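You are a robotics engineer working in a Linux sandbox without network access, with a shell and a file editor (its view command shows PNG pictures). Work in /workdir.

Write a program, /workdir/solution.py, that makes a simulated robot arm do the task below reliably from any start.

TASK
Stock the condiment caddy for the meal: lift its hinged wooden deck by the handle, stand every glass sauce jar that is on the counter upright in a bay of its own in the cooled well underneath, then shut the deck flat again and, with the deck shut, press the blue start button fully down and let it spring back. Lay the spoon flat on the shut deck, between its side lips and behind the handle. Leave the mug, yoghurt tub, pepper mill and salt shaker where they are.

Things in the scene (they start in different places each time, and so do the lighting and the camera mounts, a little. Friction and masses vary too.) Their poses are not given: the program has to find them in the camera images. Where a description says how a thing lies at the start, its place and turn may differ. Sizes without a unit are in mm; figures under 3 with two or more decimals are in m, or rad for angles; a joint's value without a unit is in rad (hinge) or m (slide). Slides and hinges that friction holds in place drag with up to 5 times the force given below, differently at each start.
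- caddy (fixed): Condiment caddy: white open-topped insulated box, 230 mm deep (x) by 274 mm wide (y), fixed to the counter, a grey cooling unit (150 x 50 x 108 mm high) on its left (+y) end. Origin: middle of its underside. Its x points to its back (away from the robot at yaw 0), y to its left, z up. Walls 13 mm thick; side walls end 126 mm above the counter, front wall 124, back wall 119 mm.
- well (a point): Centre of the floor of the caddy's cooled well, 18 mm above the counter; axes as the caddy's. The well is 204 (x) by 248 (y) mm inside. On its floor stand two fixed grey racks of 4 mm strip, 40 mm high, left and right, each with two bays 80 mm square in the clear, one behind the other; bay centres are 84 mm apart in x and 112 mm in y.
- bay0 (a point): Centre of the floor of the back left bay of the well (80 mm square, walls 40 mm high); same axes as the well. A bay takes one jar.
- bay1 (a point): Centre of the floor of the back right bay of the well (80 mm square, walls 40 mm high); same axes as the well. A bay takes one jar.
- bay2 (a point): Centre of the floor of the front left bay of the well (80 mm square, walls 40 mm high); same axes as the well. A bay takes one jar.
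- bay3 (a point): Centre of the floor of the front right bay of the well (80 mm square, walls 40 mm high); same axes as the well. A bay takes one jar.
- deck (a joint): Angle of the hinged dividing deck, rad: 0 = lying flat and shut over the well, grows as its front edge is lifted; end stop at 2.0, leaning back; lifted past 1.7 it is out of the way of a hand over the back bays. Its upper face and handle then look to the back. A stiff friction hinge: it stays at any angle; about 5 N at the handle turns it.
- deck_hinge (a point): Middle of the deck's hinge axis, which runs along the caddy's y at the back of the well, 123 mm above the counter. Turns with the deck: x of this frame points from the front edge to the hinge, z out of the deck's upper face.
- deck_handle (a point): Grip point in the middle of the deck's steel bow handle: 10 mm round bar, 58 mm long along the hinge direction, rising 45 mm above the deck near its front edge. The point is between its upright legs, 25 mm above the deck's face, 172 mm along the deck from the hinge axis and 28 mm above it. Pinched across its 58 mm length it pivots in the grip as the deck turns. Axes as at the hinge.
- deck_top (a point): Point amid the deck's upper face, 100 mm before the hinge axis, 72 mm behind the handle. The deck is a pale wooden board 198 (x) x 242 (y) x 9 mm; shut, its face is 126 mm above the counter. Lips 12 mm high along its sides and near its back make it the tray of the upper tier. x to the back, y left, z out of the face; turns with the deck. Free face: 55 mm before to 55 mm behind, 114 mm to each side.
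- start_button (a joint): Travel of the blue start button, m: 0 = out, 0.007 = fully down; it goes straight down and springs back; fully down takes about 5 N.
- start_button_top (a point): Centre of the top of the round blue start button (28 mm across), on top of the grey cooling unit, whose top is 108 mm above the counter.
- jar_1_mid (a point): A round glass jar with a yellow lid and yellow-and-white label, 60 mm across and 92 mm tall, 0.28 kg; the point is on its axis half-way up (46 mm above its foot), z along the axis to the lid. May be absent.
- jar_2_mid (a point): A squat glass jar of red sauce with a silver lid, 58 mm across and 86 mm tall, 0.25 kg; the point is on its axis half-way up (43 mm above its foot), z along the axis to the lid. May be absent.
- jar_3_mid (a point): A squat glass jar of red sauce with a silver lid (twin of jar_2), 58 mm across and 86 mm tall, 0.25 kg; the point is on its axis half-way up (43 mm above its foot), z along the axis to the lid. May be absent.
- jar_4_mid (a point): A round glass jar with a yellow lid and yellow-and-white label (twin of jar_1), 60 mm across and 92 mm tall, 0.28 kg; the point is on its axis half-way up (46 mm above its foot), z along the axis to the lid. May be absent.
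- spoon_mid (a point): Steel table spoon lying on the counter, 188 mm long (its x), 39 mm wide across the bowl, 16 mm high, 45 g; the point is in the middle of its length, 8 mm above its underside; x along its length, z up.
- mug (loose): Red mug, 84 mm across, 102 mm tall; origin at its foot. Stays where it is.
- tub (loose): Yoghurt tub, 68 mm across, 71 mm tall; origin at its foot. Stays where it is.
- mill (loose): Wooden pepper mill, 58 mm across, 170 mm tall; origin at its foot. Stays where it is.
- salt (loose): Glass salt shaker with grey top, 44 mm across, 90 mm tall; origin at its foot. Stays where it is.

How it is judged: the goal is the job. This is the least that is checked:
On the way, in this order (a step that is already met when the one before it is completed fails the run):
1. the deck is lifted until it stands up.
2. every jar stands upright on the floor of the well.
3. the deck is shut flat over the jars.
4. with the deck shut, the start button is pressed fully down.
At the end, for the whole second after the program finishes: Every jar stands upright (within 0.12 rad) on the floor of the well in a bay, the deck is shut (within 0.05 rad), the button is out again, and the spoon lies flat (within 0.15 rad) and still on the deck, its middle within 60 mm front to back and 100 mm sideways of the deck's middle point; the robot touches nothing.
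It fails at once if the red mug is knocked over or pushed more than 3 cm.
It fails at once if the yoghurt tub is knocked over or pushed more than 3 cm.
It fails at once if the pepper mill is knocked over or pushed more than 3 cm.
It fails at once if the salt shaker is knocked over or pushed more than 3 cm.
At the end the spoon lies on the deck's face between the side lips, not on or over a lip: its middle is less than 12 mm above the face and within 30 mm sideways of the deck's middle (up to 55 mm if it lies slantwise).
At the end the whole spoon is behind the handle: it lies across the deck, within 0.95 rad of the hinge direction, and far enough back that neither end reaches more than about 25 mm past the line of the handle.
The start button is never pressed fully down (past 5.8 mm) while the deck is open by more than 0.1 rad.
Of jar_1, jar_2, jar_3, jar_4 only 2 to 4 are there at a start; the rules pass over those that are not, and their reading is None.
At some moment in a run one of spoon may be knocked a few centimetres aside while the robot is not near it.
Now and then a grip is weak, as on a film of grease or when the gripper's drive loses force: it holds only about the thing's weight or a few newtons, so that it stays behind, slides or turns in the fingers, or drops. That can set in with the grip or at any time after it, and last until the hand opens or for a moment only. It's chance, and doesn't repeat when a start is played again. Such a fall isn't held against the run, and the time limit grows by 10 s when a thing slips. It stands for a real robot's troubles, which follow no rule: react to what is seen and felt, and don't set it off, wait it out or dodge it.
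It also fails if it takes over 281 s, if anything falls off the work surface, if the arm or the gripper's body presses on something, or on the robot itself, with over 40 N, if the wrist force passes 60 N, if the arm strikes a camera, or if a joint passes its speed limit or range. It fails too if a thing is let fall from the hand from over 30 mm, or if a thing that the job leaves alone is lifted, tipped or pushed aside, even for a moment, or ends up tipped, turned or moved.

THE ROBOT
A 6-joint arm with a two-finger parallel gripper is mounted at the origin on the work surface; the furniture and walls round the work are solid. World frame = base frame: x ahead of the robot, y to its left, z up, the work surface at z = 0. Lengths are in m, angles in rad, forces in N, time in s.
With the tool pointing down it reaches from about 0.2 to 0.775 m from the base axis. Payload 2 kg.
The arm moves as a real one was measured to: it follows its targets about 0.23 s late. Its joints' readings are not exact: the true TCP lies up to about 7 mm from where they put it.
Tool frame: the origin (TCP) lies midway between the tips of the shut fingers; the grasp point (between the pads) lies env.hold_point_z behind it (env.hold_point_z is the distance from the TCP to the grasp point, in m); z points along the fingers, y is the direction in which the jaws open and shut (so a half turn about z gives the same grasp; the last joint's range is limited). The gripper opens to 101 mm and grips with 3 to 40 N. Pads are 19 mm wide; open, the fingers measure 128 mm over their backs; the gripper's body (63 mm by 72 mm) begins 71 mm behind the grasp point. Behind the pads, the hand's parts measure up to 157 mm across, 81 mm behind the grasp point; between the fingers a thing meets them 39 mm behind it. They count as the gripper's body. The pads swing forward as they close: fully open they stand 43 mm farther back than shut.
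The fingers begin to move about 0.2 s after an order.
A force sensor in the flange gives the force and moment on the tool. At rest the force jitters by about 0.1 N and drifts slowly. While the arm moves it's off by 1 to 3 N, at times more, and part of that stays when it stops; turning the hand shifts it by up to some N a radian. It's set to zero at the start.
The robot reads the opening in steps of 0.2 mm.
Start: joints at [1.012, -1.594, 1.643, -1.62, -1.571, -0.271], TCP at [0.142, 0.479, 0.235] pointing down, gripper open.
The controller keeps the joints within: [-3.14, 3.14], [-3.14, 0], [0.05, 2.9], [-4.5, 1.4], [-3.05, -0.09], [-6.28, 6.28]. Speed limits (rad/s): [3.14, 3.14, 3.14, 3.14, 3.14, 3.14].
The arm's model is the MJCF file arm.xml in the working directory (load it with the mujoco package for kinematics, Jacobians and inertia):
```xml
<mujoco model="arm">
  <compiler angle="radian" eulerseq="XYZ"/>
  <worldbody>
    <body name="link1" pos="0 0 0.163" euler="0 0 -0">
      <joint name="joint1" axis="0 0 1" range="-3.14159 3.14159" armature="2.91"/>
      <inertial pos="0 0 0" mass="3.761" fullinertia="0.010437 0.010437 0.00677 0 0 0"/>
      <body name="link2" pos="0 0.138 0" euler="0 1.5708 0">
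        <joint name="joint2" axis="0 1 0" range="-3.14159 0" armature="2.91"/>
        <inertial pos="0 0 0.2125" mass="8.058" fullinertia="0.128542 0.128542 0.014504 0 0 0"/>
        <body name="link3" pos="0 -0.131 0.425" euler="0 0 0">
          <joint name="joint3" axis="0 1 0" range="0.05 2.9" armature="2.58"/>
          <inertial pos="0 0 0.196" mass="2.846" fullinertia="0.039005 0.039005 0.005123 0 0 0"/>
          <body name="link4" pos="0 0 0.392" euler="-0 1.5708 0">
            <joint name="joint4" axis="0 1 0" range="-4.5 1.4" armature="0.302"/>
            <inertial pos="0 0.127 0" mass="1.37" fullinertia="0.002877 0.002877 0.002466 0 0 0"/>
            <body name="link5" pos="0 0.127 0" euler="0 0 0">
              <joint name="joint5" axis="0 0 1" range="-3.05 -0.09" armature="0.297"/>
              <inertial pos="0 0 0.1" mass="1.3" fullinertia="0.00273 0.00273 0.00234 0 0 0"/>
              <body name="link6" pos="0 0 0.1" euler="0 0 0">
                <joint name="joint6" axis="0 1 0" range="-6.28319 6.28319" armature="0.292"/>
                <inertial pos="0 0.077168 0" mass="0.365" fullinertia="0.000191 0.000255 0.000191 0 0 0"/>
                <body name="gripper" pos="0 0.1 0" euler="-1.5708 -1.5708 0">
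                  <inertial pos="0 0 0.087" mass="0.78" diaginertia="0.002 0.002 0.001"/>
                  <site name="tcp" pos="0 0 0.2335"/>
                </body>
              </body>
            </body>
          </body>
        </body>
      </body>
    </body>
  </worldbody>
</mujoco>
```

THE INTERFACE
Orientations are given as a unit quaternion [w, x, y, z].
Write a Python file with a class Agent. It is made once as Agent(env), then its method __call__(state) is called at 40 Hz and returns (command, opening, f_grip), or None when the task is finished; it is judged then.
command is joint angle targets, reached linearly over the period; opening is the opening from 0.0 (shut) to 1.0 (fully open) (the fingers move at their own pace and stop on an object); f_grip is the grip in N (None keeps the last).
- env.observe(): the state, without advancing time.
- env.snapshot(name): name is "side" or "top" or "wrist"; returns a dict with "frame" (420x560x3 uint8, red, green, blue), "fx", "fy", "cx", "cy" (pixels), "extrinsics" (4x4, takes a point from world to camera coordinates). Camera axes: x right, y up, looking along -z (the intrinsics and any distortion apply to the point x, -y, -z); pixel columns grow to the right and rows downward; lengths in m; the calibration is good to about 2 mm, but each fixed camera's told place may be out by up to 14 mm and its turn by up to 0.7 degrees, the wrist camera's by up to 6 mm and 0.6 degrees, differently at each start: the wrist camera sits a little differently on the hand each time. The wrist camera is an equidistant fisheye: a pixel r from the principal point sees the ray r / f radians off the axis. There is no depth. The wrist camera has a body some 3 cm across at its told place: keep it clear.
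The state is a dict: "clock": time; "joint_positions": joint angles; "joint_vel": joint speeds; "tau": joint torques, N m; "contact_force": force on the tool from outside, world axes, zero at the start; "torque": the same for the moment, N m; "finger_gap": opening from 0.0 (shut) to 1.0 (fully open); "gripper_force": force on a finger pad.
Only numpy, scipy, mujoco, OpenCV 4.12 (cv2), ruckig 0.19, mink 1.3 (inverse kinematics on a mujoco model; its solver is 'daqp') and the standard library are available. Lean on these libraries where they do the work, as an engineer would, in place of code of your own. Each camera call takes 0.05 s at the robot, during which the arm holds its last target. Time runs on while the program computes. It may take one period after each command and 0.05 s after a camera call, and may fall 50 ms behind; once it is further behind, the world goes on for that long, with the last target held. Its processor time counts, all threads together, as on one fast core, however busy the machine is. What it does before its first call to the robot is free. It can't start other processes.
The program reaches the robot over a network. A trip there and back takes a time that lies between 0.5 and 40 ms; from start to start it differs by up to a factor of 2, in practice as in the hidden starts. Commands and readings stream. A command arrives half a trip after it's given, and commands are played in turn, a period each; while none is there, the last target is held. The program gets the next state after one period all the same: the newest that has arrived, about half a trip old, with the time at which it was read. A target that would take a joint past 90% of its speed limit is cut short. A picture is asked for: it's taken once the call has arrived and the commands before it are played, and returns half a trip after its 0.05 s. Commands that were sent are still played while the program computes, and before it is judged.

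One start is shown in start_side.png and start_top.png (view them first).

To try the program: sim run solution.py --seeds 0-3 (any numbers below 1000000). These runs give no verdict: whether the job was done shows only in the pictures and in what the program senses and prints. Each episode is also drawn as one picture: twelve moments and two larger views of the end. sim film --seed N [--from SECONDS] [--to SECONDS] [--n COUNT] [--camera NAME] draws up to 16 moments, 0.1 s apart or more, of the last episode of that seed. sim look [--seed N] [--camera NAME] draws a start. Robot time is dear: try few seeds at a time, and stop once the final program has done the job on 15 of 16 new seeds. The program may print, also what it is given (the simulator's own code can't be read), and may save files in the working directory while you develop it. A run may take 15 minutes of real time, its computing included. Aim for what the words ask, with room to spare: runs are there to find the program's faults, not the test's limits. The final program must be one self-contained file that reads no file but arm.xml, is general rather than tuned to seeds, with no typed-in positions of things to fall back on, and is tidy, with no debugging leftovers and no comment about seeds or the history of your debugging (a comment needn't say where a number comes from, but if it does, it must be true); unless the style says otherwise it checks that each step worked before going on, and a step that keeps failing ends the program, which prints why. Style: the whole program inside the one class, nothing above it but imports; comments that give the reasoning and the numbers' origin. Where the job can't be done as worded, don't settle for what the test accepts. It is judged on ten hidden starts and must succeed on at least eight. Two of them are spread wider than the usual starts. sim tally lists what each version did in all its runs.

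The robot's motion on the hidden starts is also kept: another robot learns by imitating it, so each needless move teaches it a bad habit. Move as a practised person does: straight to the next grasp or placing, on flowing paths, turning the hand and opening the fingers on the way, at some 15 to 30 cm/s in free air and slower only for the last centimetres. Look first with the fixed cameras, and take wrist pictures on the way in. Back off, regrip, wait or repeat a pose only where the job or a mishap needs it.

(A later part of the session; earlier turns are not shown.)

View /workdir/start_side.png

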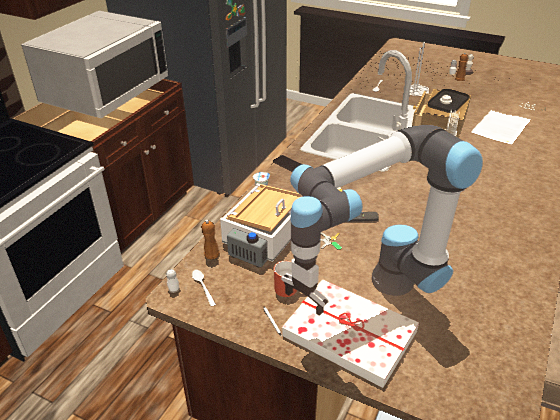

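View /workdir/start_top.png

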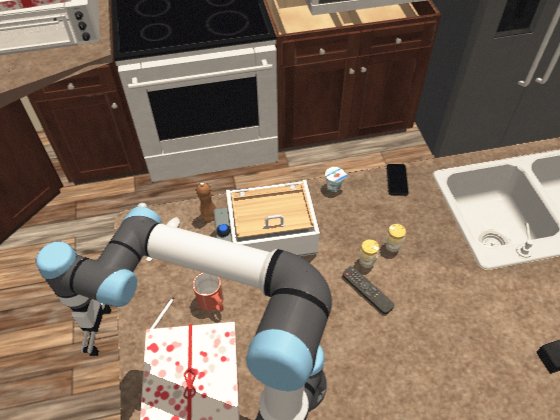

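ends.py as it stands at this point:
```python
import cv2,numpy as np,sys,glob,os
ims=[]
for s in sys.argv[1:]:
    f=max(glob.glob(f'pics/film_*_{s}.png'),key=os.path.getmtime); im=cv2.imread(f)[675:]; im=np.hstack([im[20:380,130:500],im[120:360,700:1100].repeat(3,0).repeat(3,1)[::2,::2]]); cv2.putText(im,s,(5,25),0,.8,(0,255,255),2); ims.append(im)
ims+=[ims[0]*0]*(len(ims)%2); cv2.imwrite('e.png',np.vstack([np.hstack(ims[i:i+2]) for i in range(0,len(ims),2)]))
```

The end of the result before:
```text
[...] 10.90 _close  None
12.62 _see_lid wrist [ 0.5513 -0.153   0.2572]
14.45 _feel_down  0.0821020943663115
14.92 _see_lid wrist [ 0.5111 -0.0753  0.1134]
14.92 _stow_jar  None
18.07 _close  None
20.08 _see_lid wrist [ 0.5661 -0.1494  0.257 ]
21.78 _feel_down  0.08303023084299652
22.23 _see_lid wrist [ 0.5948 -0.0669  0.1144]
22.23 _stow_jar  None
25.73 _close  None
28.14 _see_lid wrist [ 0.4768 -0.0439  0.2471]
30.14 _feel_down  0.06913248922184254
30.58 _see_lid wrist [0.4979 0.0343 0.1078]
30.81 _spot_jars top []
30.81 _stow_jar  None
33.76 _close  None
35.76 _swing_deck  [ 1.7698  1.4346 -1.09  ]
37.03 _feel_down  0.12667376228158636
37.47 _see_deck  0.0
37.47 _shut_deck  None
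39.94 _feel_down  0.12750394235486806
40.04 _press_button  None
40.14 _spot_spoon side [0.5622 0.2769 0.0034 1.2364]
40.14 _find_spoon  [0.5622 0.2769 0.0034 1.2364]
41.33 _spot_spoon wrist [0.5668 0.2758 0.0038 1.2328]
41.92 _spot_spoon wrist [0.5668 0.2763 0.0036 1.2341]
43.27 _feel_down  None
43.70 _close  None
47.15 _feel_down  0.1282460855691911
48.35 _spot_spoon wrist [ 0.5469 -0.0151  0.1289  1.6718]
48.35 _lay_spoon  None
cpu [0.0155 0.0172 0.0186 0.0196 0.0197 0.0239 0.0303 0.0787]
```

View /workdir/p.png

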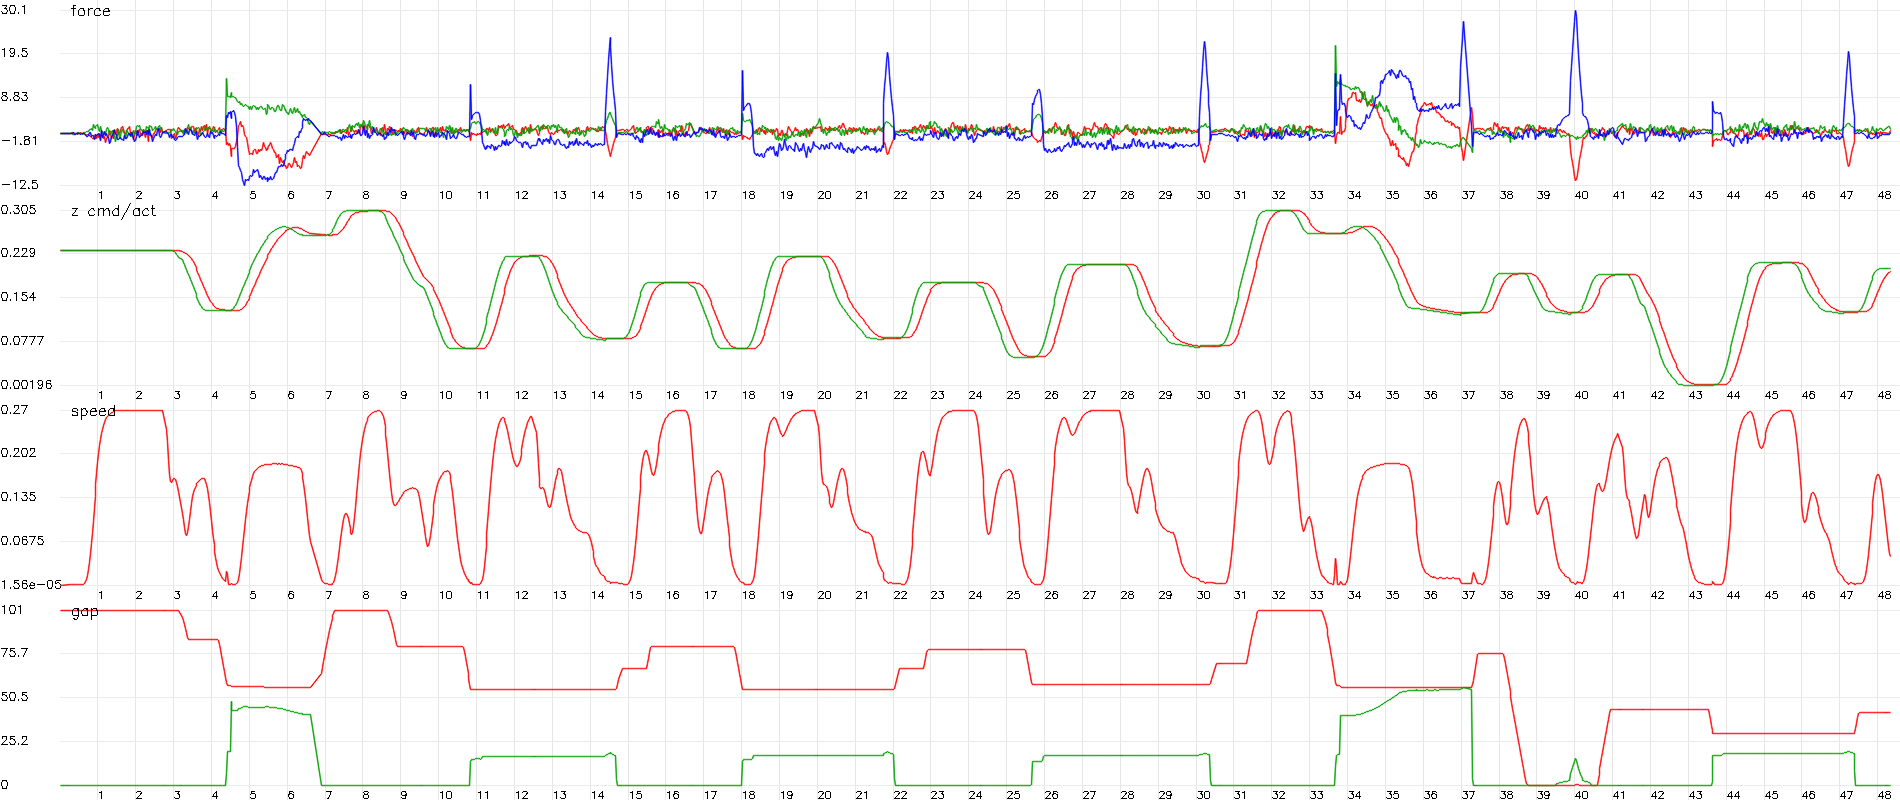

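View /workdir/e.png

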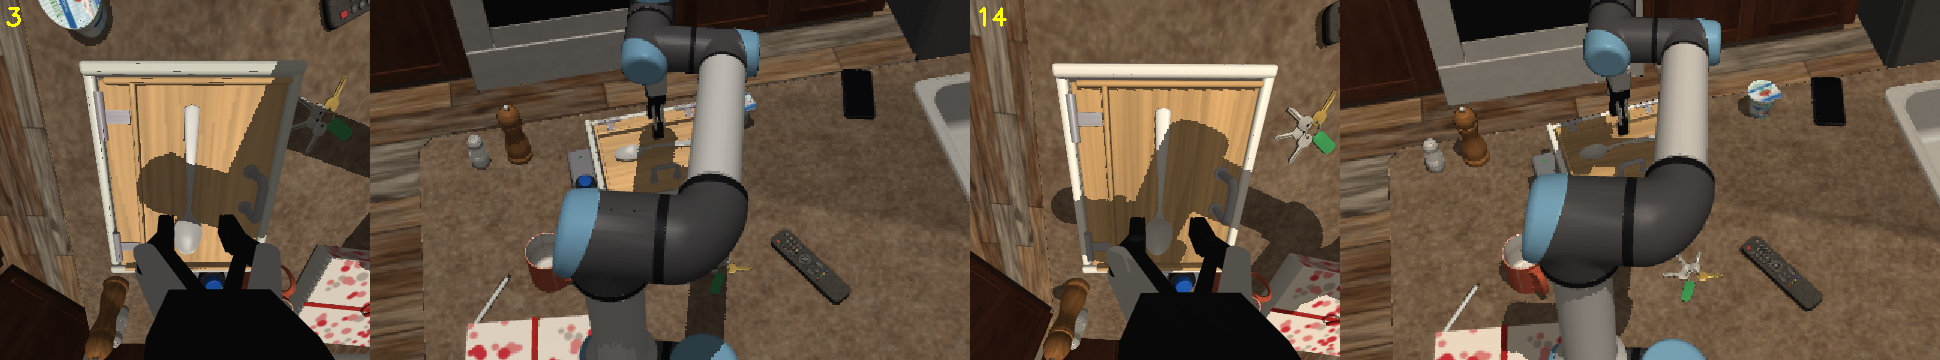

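```bash
cd /workdir && sim run solution.py --seeds 100-103; python ends.py 100 101 102 103
```

View /workdir/e.png

```text
seed 100: ran (41.25 s)
  peaks (forces smoothed over 0.04 s; joint_speed as a share of its limit): {'wrist_N': 27.66, 'joint_speed': 0.48}
seed 101: ran (40.0 s)
  peaks (forces smoothed over 0.04 s; joint_speed as a share of its limit): {'wrist_N': 28.69, 'joint_speed': 0.49}
seed 102: ran (58.33 s)
  peaks (forces smoothed over 0.04 s; joint_speed as a share of its limit): {'wrist_N': 30.11, 'joint_speed': 0.58}
seed 103: ran (49.64 s)
  peaks (forces smoothed over 0.04 s; joint_speed as a share of its limit): {'wrist_N': 25.4, 'joint_speed': 0.67}
seed 100 drawn, picture: /workdir/pics/film_29_100.png
seed 101 drawn, picture: /workdir/pics/film_29_101.png
seed 102 drawn, picture: /workdir/pics/film_29_102.png
seed 103 drawn, picture: /workdir/pics/film_29_103.png
4 run
```

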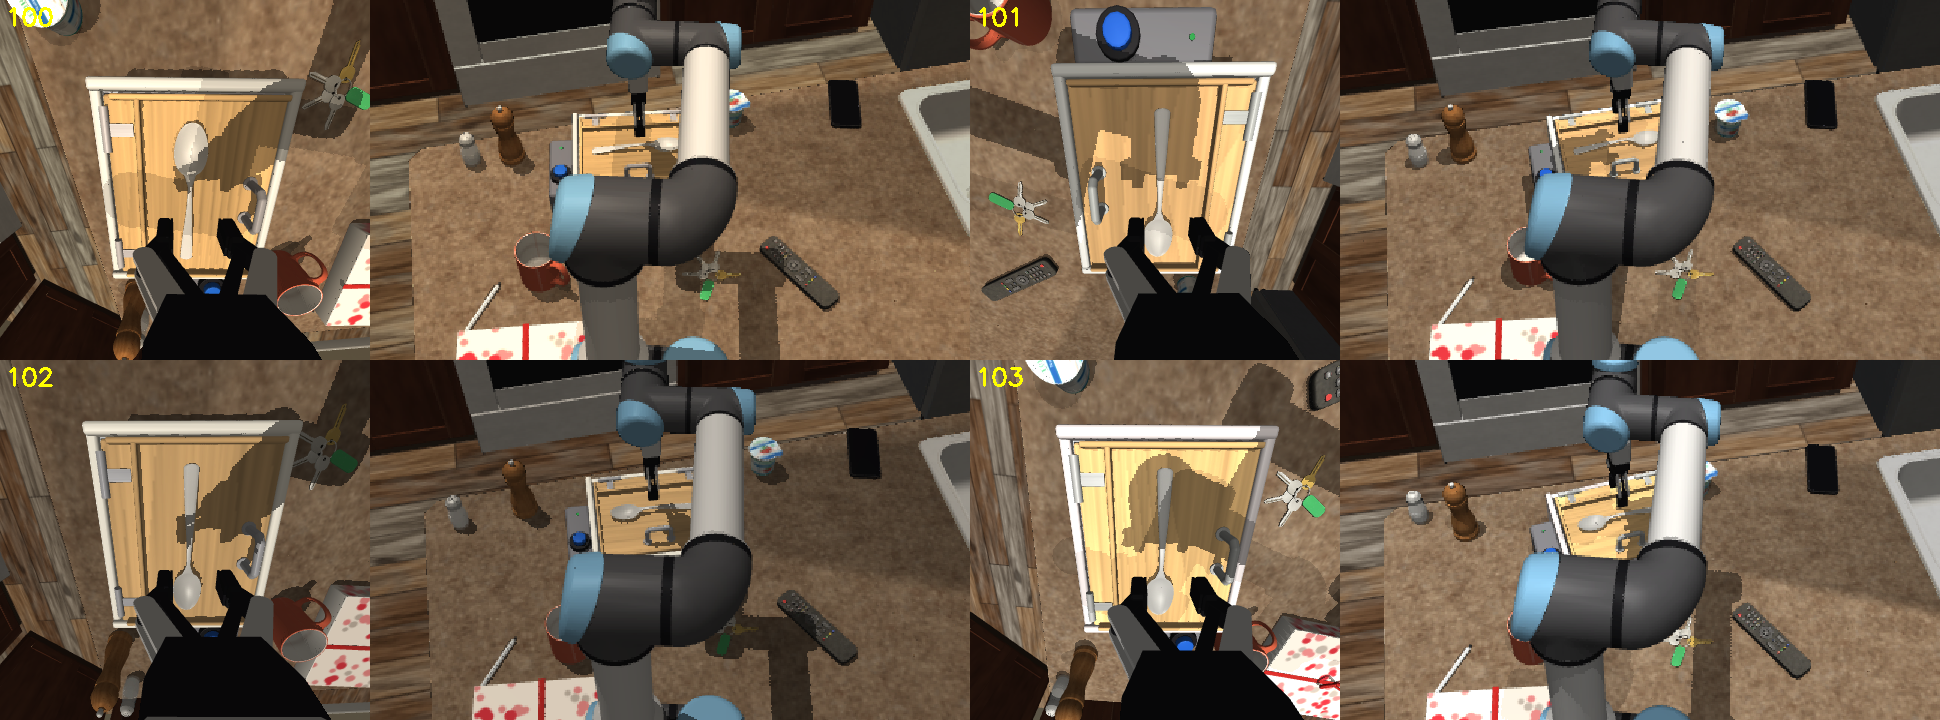

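```bash
cd /workdir && sim run solution.py --seeds 104-107; python ends.py 104 105 106 107
```

View /workdir/e.png

```text
seed 104: ran (49.26 s)
  peaks (forces smoothed over 0.04 s; joint_speed as a share of its limit): {'wrist_N': 29.42, 'joint_speed': 0.5}
  printed:
    At 36.7 s, trying to lay the spoon on the deck: it slipped from the fingers.
seed 105: ran (52.9 s)
  peaks (forces smoothed over 0.04 s; joint_speed as a share of its limit): {'wrist_N': 29.62, 'joint_speed': 0.5}
  printed:
    At 25.7 s, trying to stand a jar in its bay: it slipped from the fingers.
seed 106: ran (41.38 s)
  peaks (forces smoothed over 0.04 s; joint_speed as a share of its limit): {'wrist_N': 26.96, 'joint_speed': 0.49}
seed 107: ran (42.4 s)
  peaks (forces smoothed over 0.04 s; joint_speed as a share of its limit): {'wrist_N': 29.03, 'joint_speed': 0.51}
seed 104 drawn, picture: /workdir/pics/film_33_104.png
seed 105 drawn, picture: /workdir/pics/film_33_105.png
seed 106 drawn, picture: /workdir/pics/film_33_106.png
seed 107 drawn, picture: /workdir/pics/film_33_107.png
4 run
```

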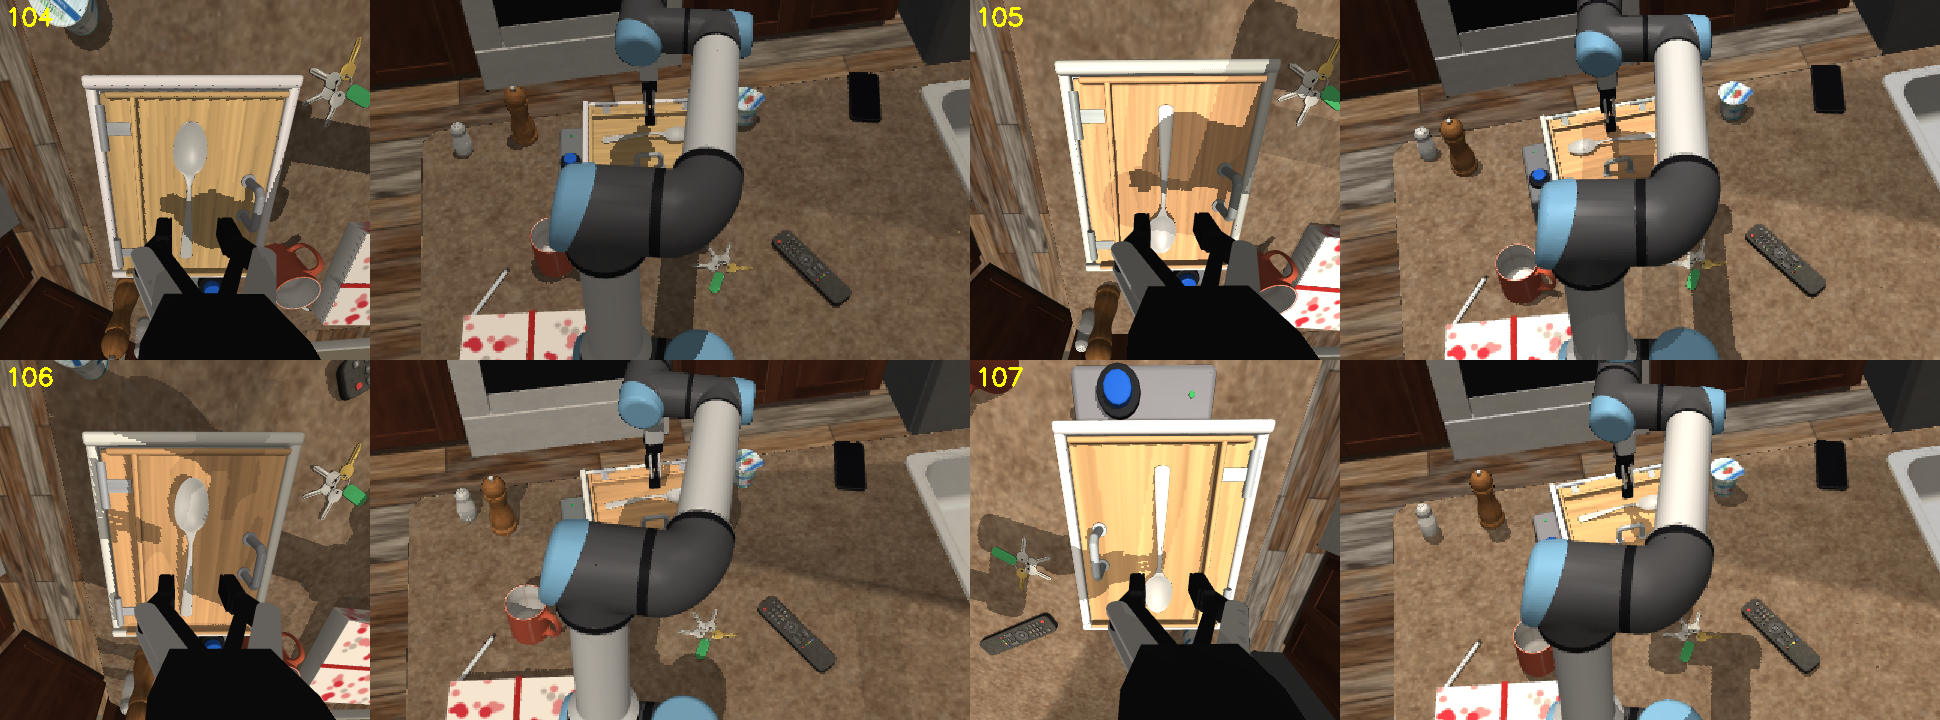

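```bash
cd /workdir && sim film --seed 105 --from 24.5 --to 32 --n 16 --camera wrist; sim film --seed 104 --from 35.6 --to 43 --n 16 --camera wrist; sim tally | tail -3
```

```text
picture: /workdir/pics/part_3_105.png
picture: /workdir/pics/part_4_104.png
version 9, dev.py: 2 runs, on seeds 14-15; peak wrist force 31 N, highest fall 0 mm, largest shift of a thing to be left alone 0 mm
version 10, dev_drop.py: 1 runs, on seeds 3; peak wrist force 28 N, highest fall 59 mm, largest shift of a thing to be left alone 0 mm
version 11, solution.py as it stands: 8 runs, on seeds 100-107; peak wrist force 30 N, highest fall 0 mm, largest shift of a thing to be left alone 0 mm
```

View /workdir/pics/part_3_105.png

View /workdir/pics/part_4_104.png

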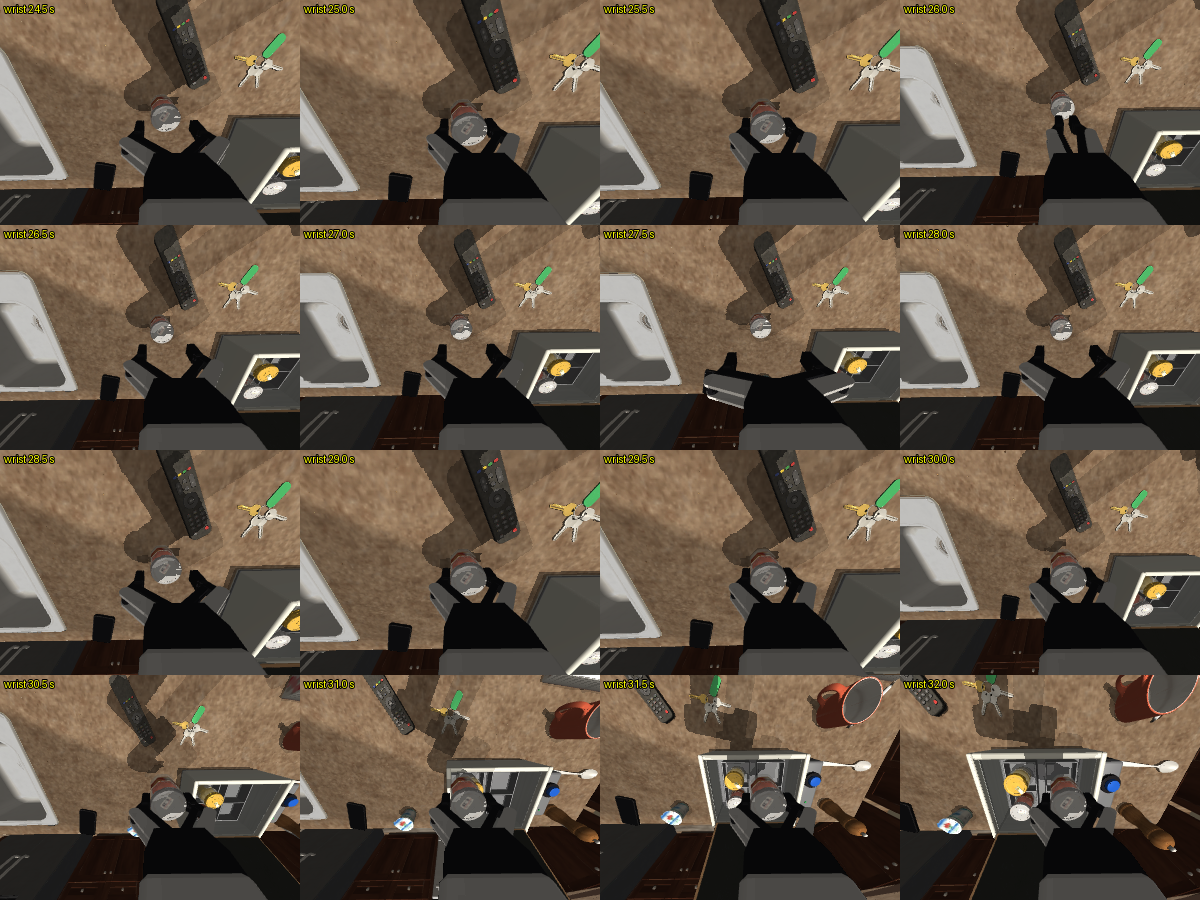

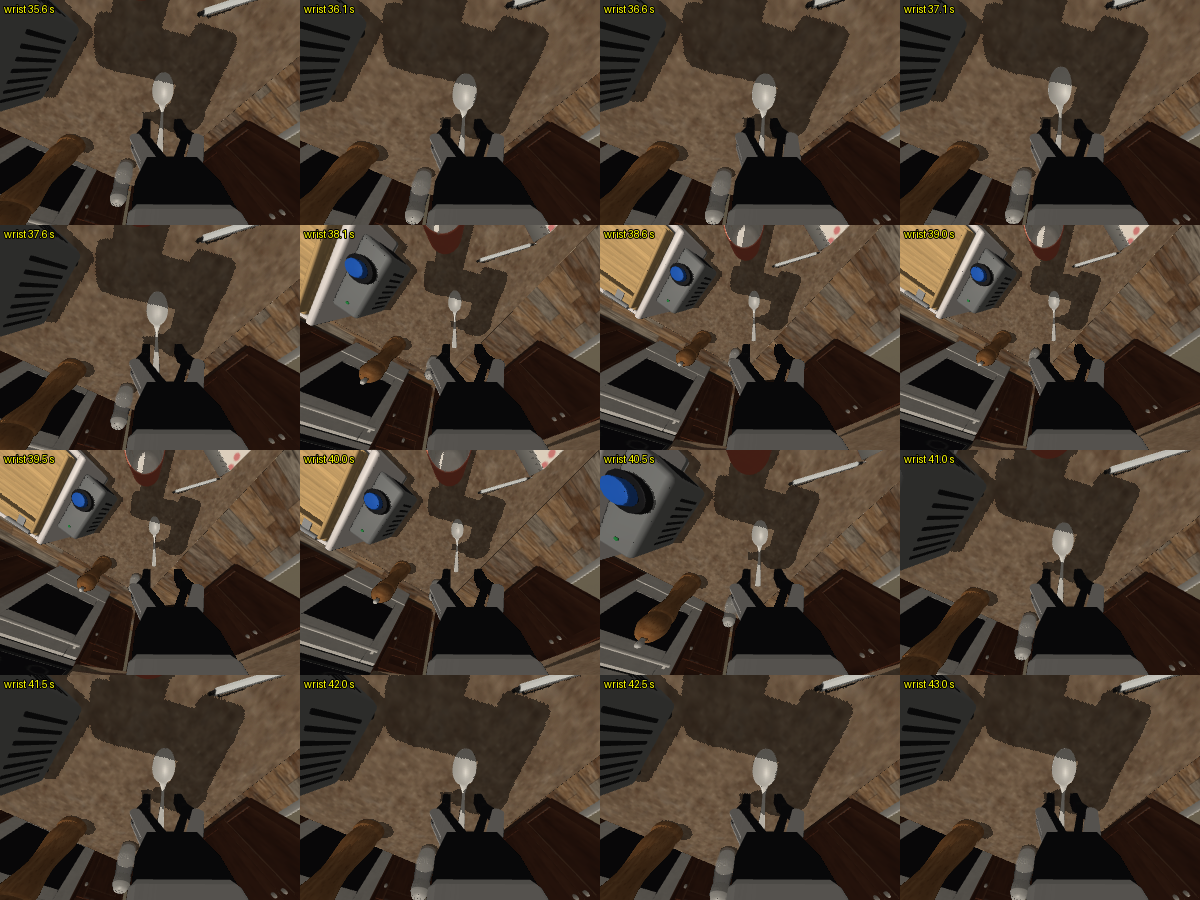

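```bash
cd /workdir && sim run solution.py --seeds 108-111; python ends.py 108 109 110 111
```

View /workdir/e.png

```text
seed 108: ran (41.01 s)
  peaks (forces smoothed over 0.04 s; joint_speed as a share of its limit): {'wrist_N': 28.6, 'joint_speed': 0.53}
seed 109: ran (56.88 s)
  peaks (forces smoothed over 0.04 s; joint_speed as a share of its limit): {'wrist_N': 28.43, 'joint_speed': 0.5}
seed 110: ran (55.52 s)
  peaks (forces smoothed over 0.04 s; joint_speed as a share of its limit): {'wrist_N': 28.73, 'joint_speed': 0.65}
  printed:
    At 20.9 s, trying to stand a jar in its bay: it is not seen standing there.
seed 111: ran (49.63 s)
  peaks (forces smoothed over 0.04 s; joint_speed as a share of its limit): {'wrist_N': 27.15, 'joint_speed': 0.51}
seed 108 drawn, picture: /workdir/pics/film_37_108.png
seed 109 drawn, picture: /workdir/pics/film_37_109.png
seed 110 drawn, picture: /workdir/pics/film_37_110.png
seed 111 drawn, picture: /workdir/pics/film_37_111.png
4 run
```

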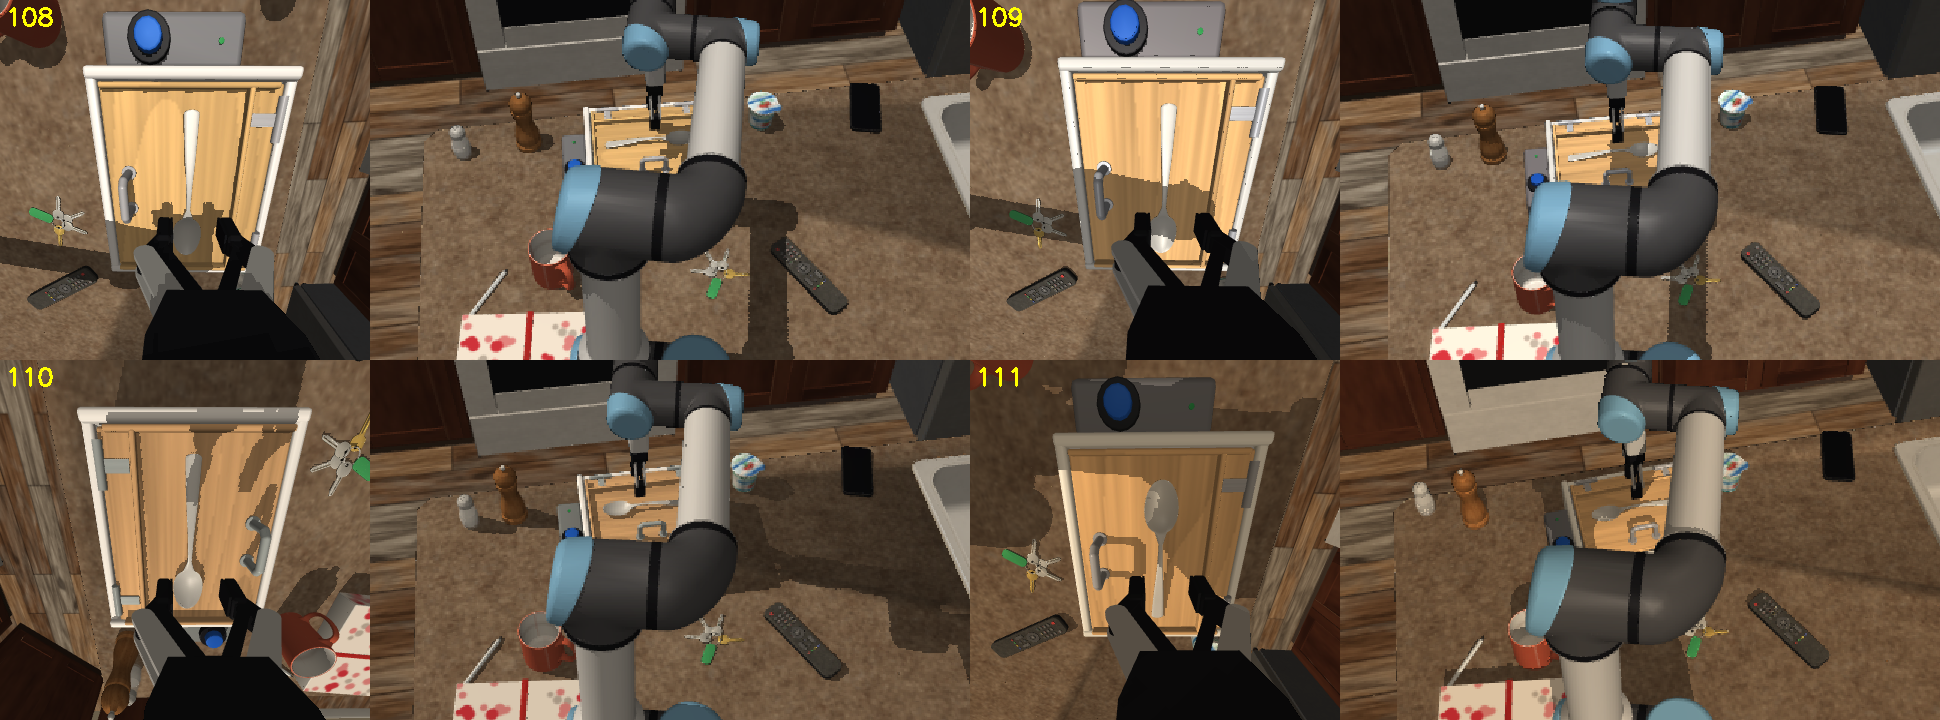

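```bash
cd /workdir && sim film --seed 110 --from 18.4 --to 23 --n 16 --camera wrist; sim tally | tail -1
```

View /workdir/pics/part_5_110.png

```text
picture: /workdir/pics/part_5_110.png
version 11, solution.py as it stands: 12 runs, on seeds 100-111; peak wrist force 30 N, highest fall 0 mm, largest shift of a thing to be left alone 0 mm
```

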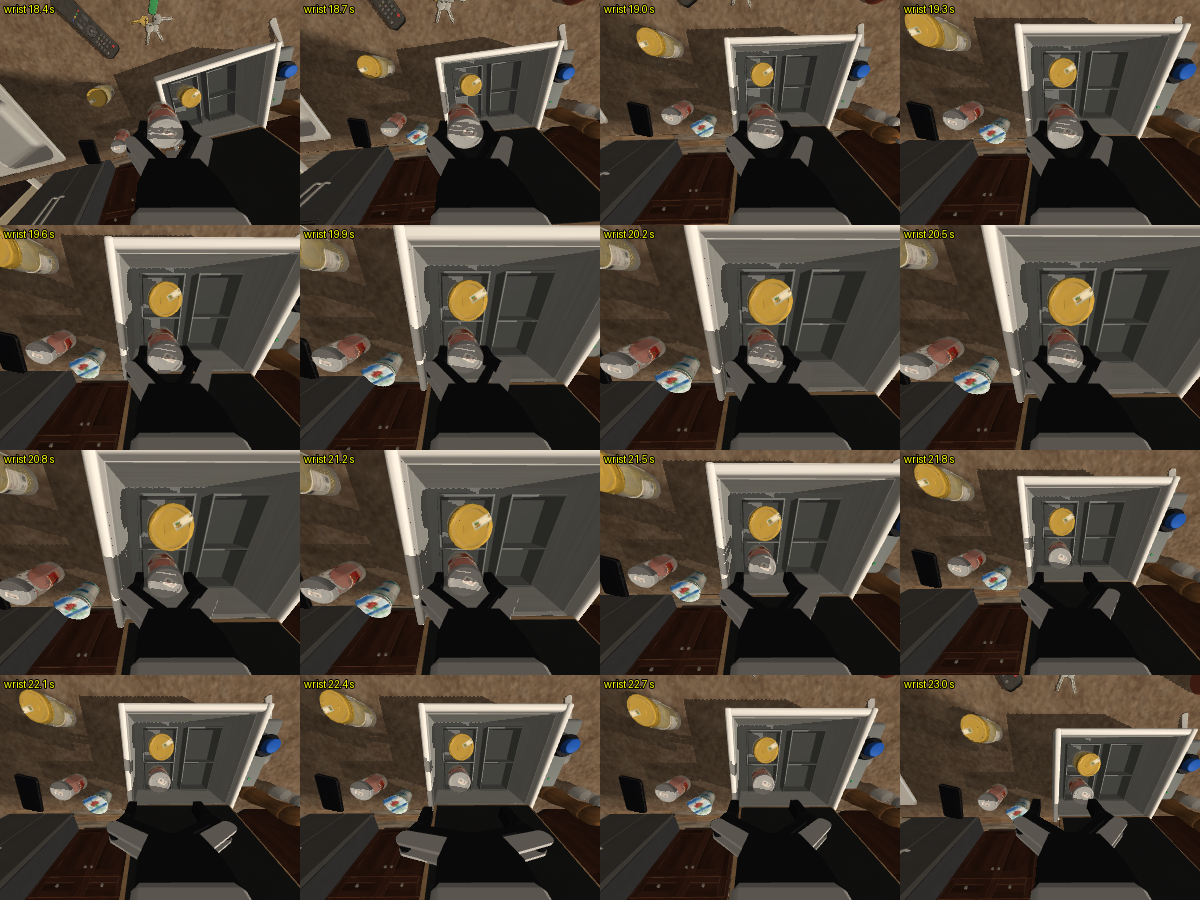

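```bash
cd /workdir && sim run solution.py --seeds 112-115; python ends.py 112 113 114 115; sim tally | tail -1
```

View /workdir/e.png

```text
seed 112: ran (59.68 s)
  peaks (forces smoothed over 0.04 s; joint_speed as a share of its limit): {'wrist_N': 27.71, 'joint_speed': 0.59}
  printed:
    At 48.6 s, trying to lay the spoon on the deck: it is not where it was seen.
seed 113: ran (56.55 s)
  peaks (forces smoothed over 0.04 s; joint_speed as a share of its limit): {'wrist_N': 28.75, 'joint_speed': 0.5}
seed 114: ran (58.86 s)
  peaks (forces smoothed over 0.04 s; joint_speed as a share of its limit): {'wrist_N': 30.75, 'joint_speed': 0.51}
seed 115: ran (58.62 s)
  peaks (forces smoothed over 0.04 s; joint_speed as a share of its limit): {'wrist_N': 29.92, 'joint_speed': 0.51}
seed 112 drawn, picture: /workdir/pics/film_41_112.png
seed 113 drawn, picture: /workdir/pics/film_41_113.png
seed 114 drawn, picture: /workdir/pics/film_41_114.png
seed 115 drawn, picture: /workdir/pics/film_41_115.png
4 run
version 11, solution.py as it stands: 16 runs, on seeds 100-115; peak wrist force 31 N, highest fall 0 mm, largest shift of a thing to be left alone 0 mm
```

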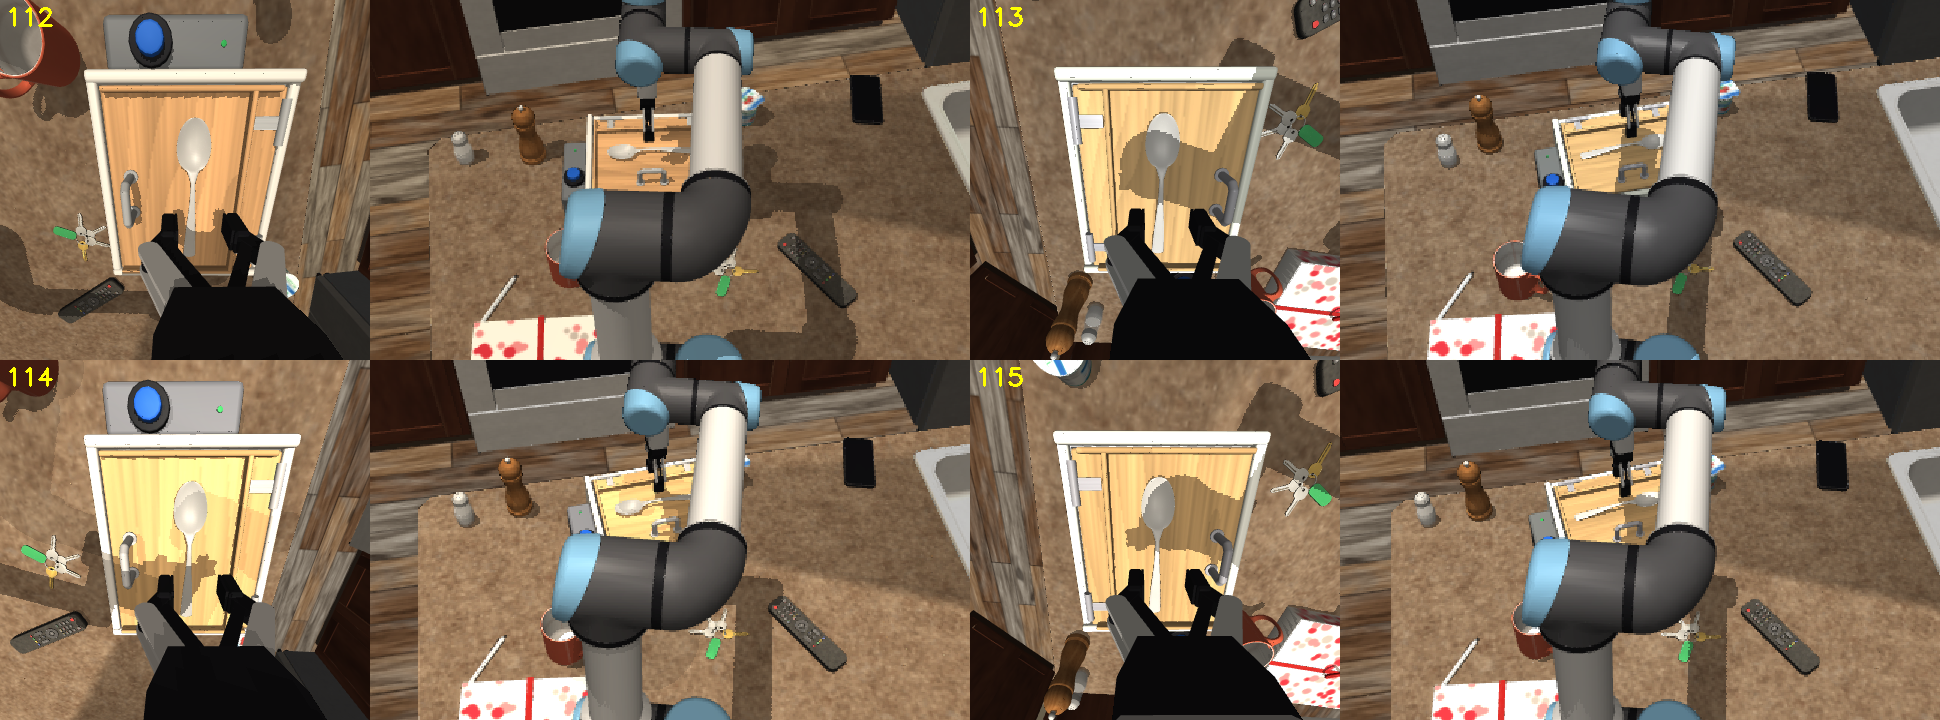

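```bash
cd /workdir && cat > wells.py <<'E'
import subprocess,cv2,numpy as np
T={100:41.25,101:40,102:58.33,103:49.64,104:42,105:52.9,106:41.38,107:42.4,108:41.01,109:56.88,110:55.52,111:49.63,112:57.8,113:56.55,114:58.86,115:58.62}
ims=[]
for s,t in T.items():
    o=subprocess.run(f'sim film --seed {s} --from {t-17.9:.1f} --to {t-16.9:.1f} --n 2 --camera wrist',shell=True,capture_output=True,text=True).stdout
    im=cv2.imread(o.split('picture:')[1].strip()); h=im.shape[0]; w=h*4//3
    im=cv2.resize(im[:,:w],(480,360)); cv2.putText(im,str(s),(400,30),0,.9,(0,255,255),2); ims.append(im)
cv2.imwrite('e.png',np.vstack([np.hstack(ims[i:i+4]) for i in range(0,16,4)]))
E
python wells.py; sim film --seed 112 --from 47.4 --to 51 --n 12 --camera wrist | tee /tmp/o; cp $(cut -d' ' -f2 /tmp/o) n.png
```

View /workdir/e.png

View /workdir/n.png

```text
picture: /workdir/pics/part_22_112.png
```

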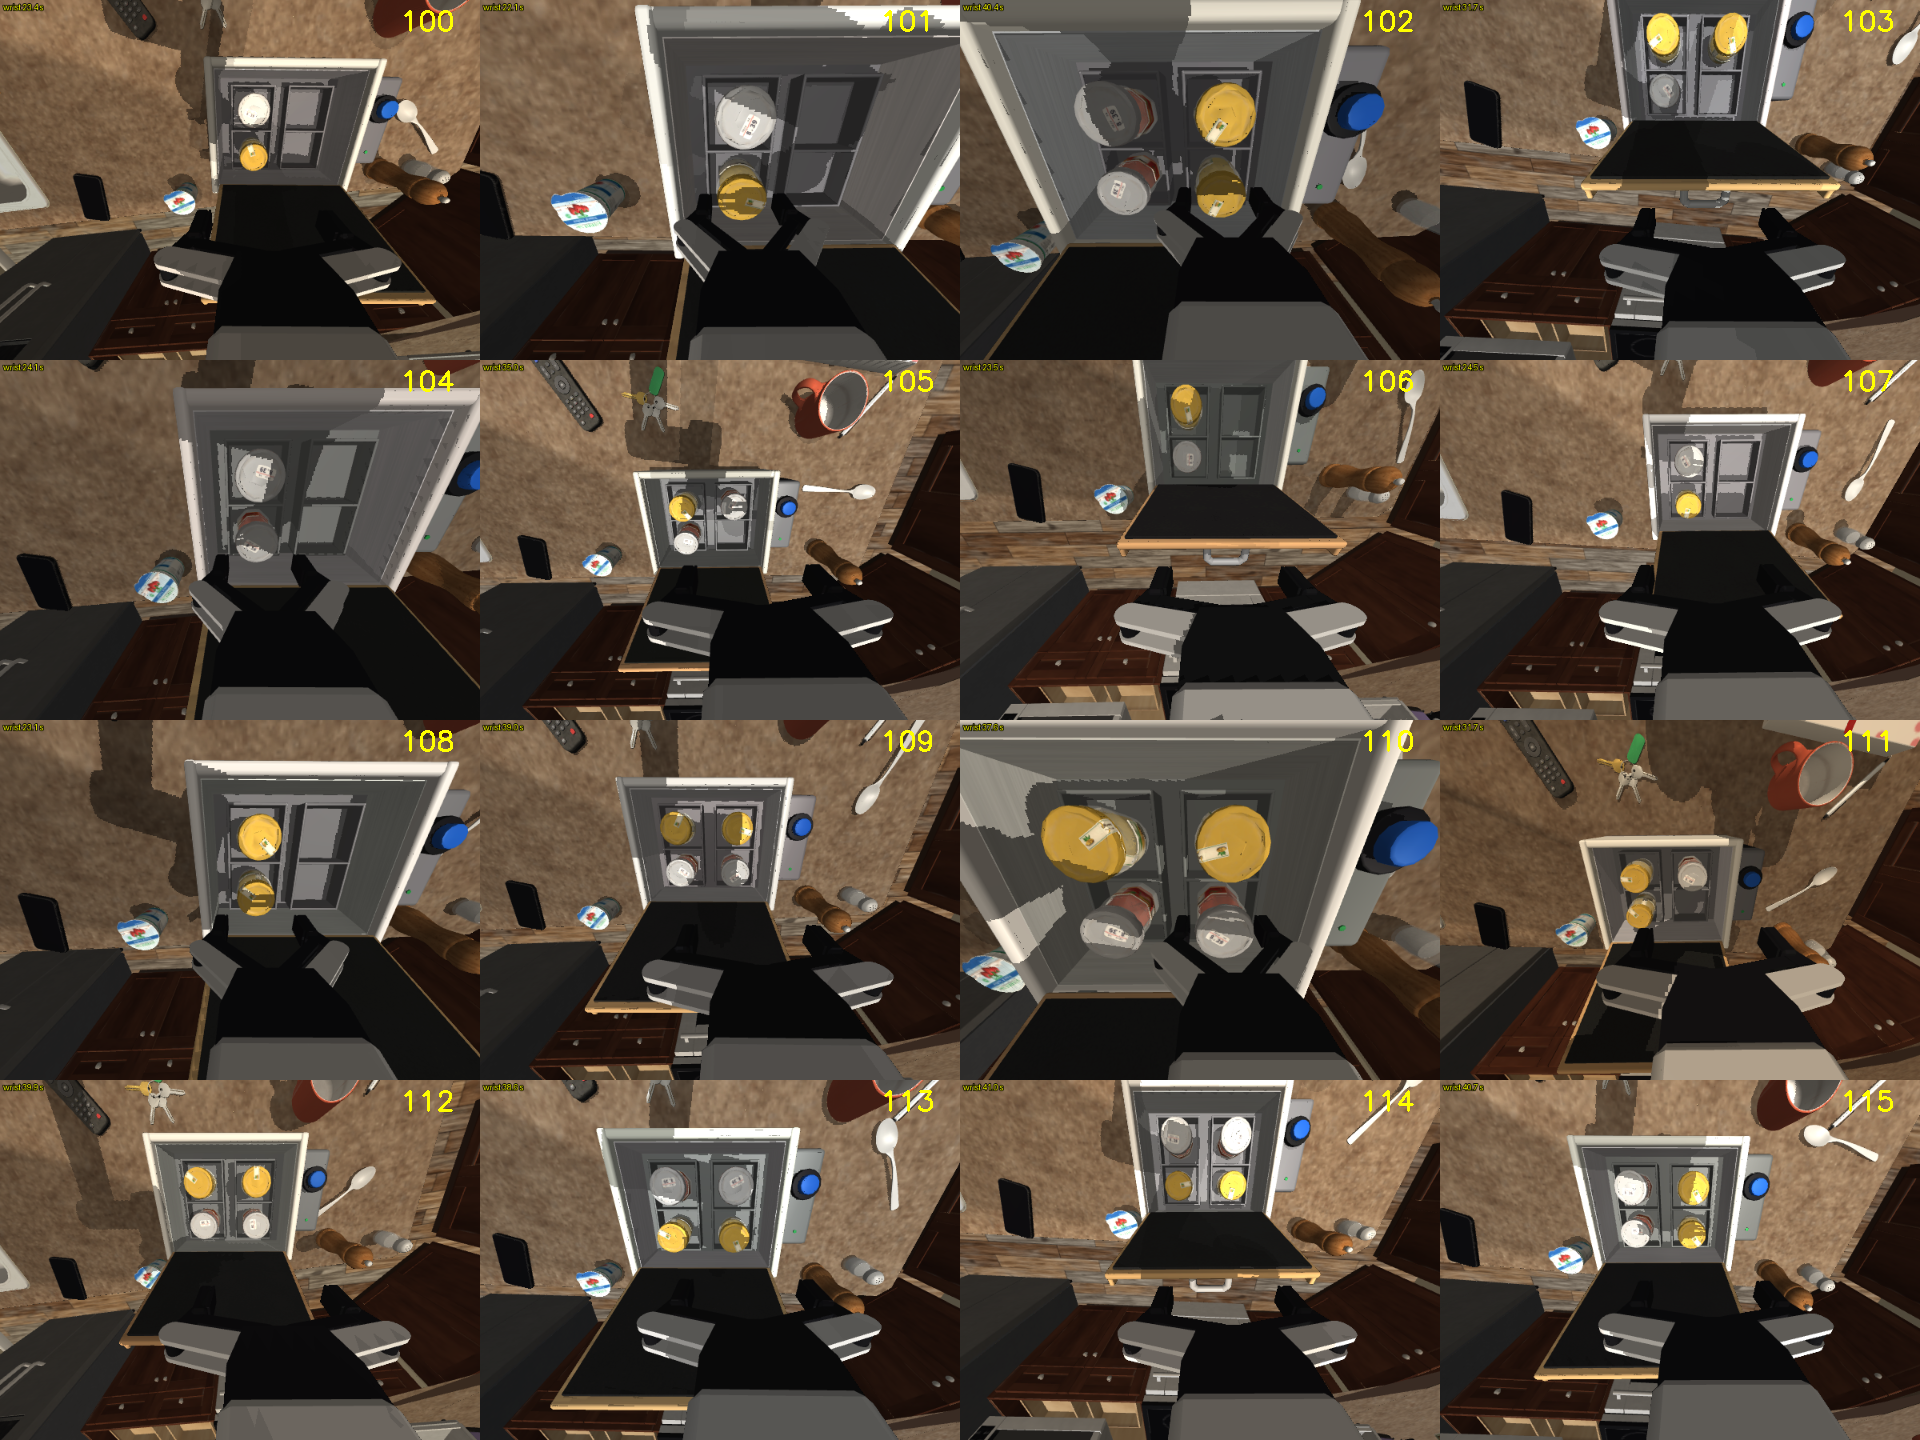

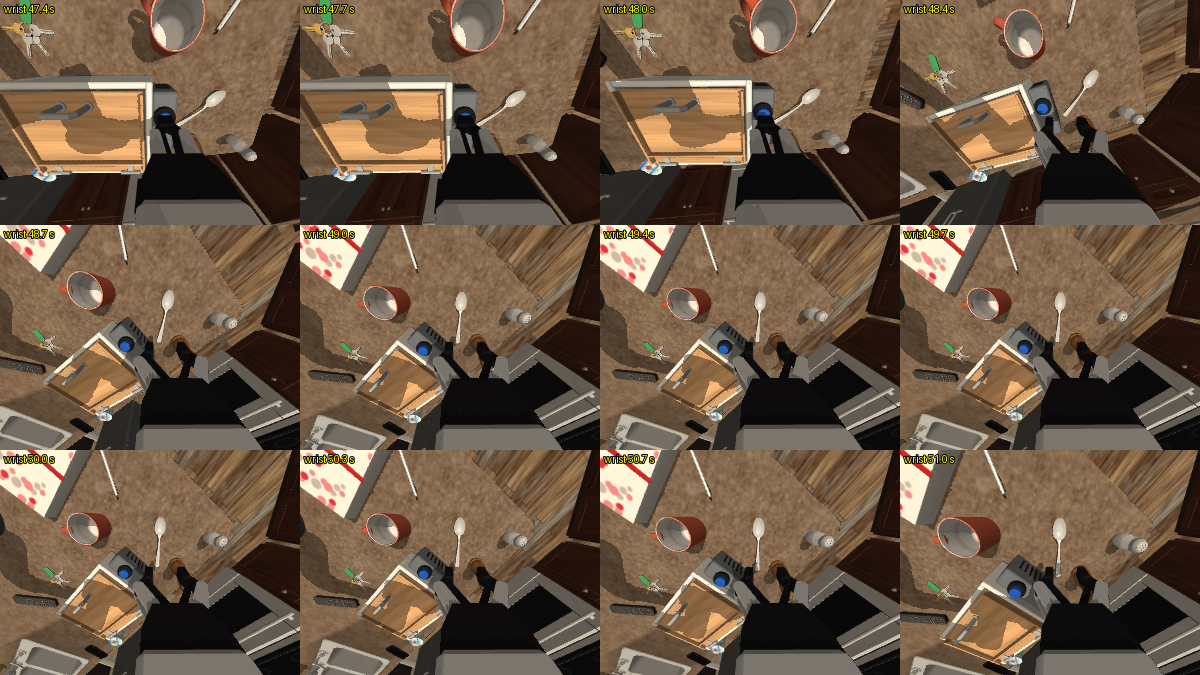

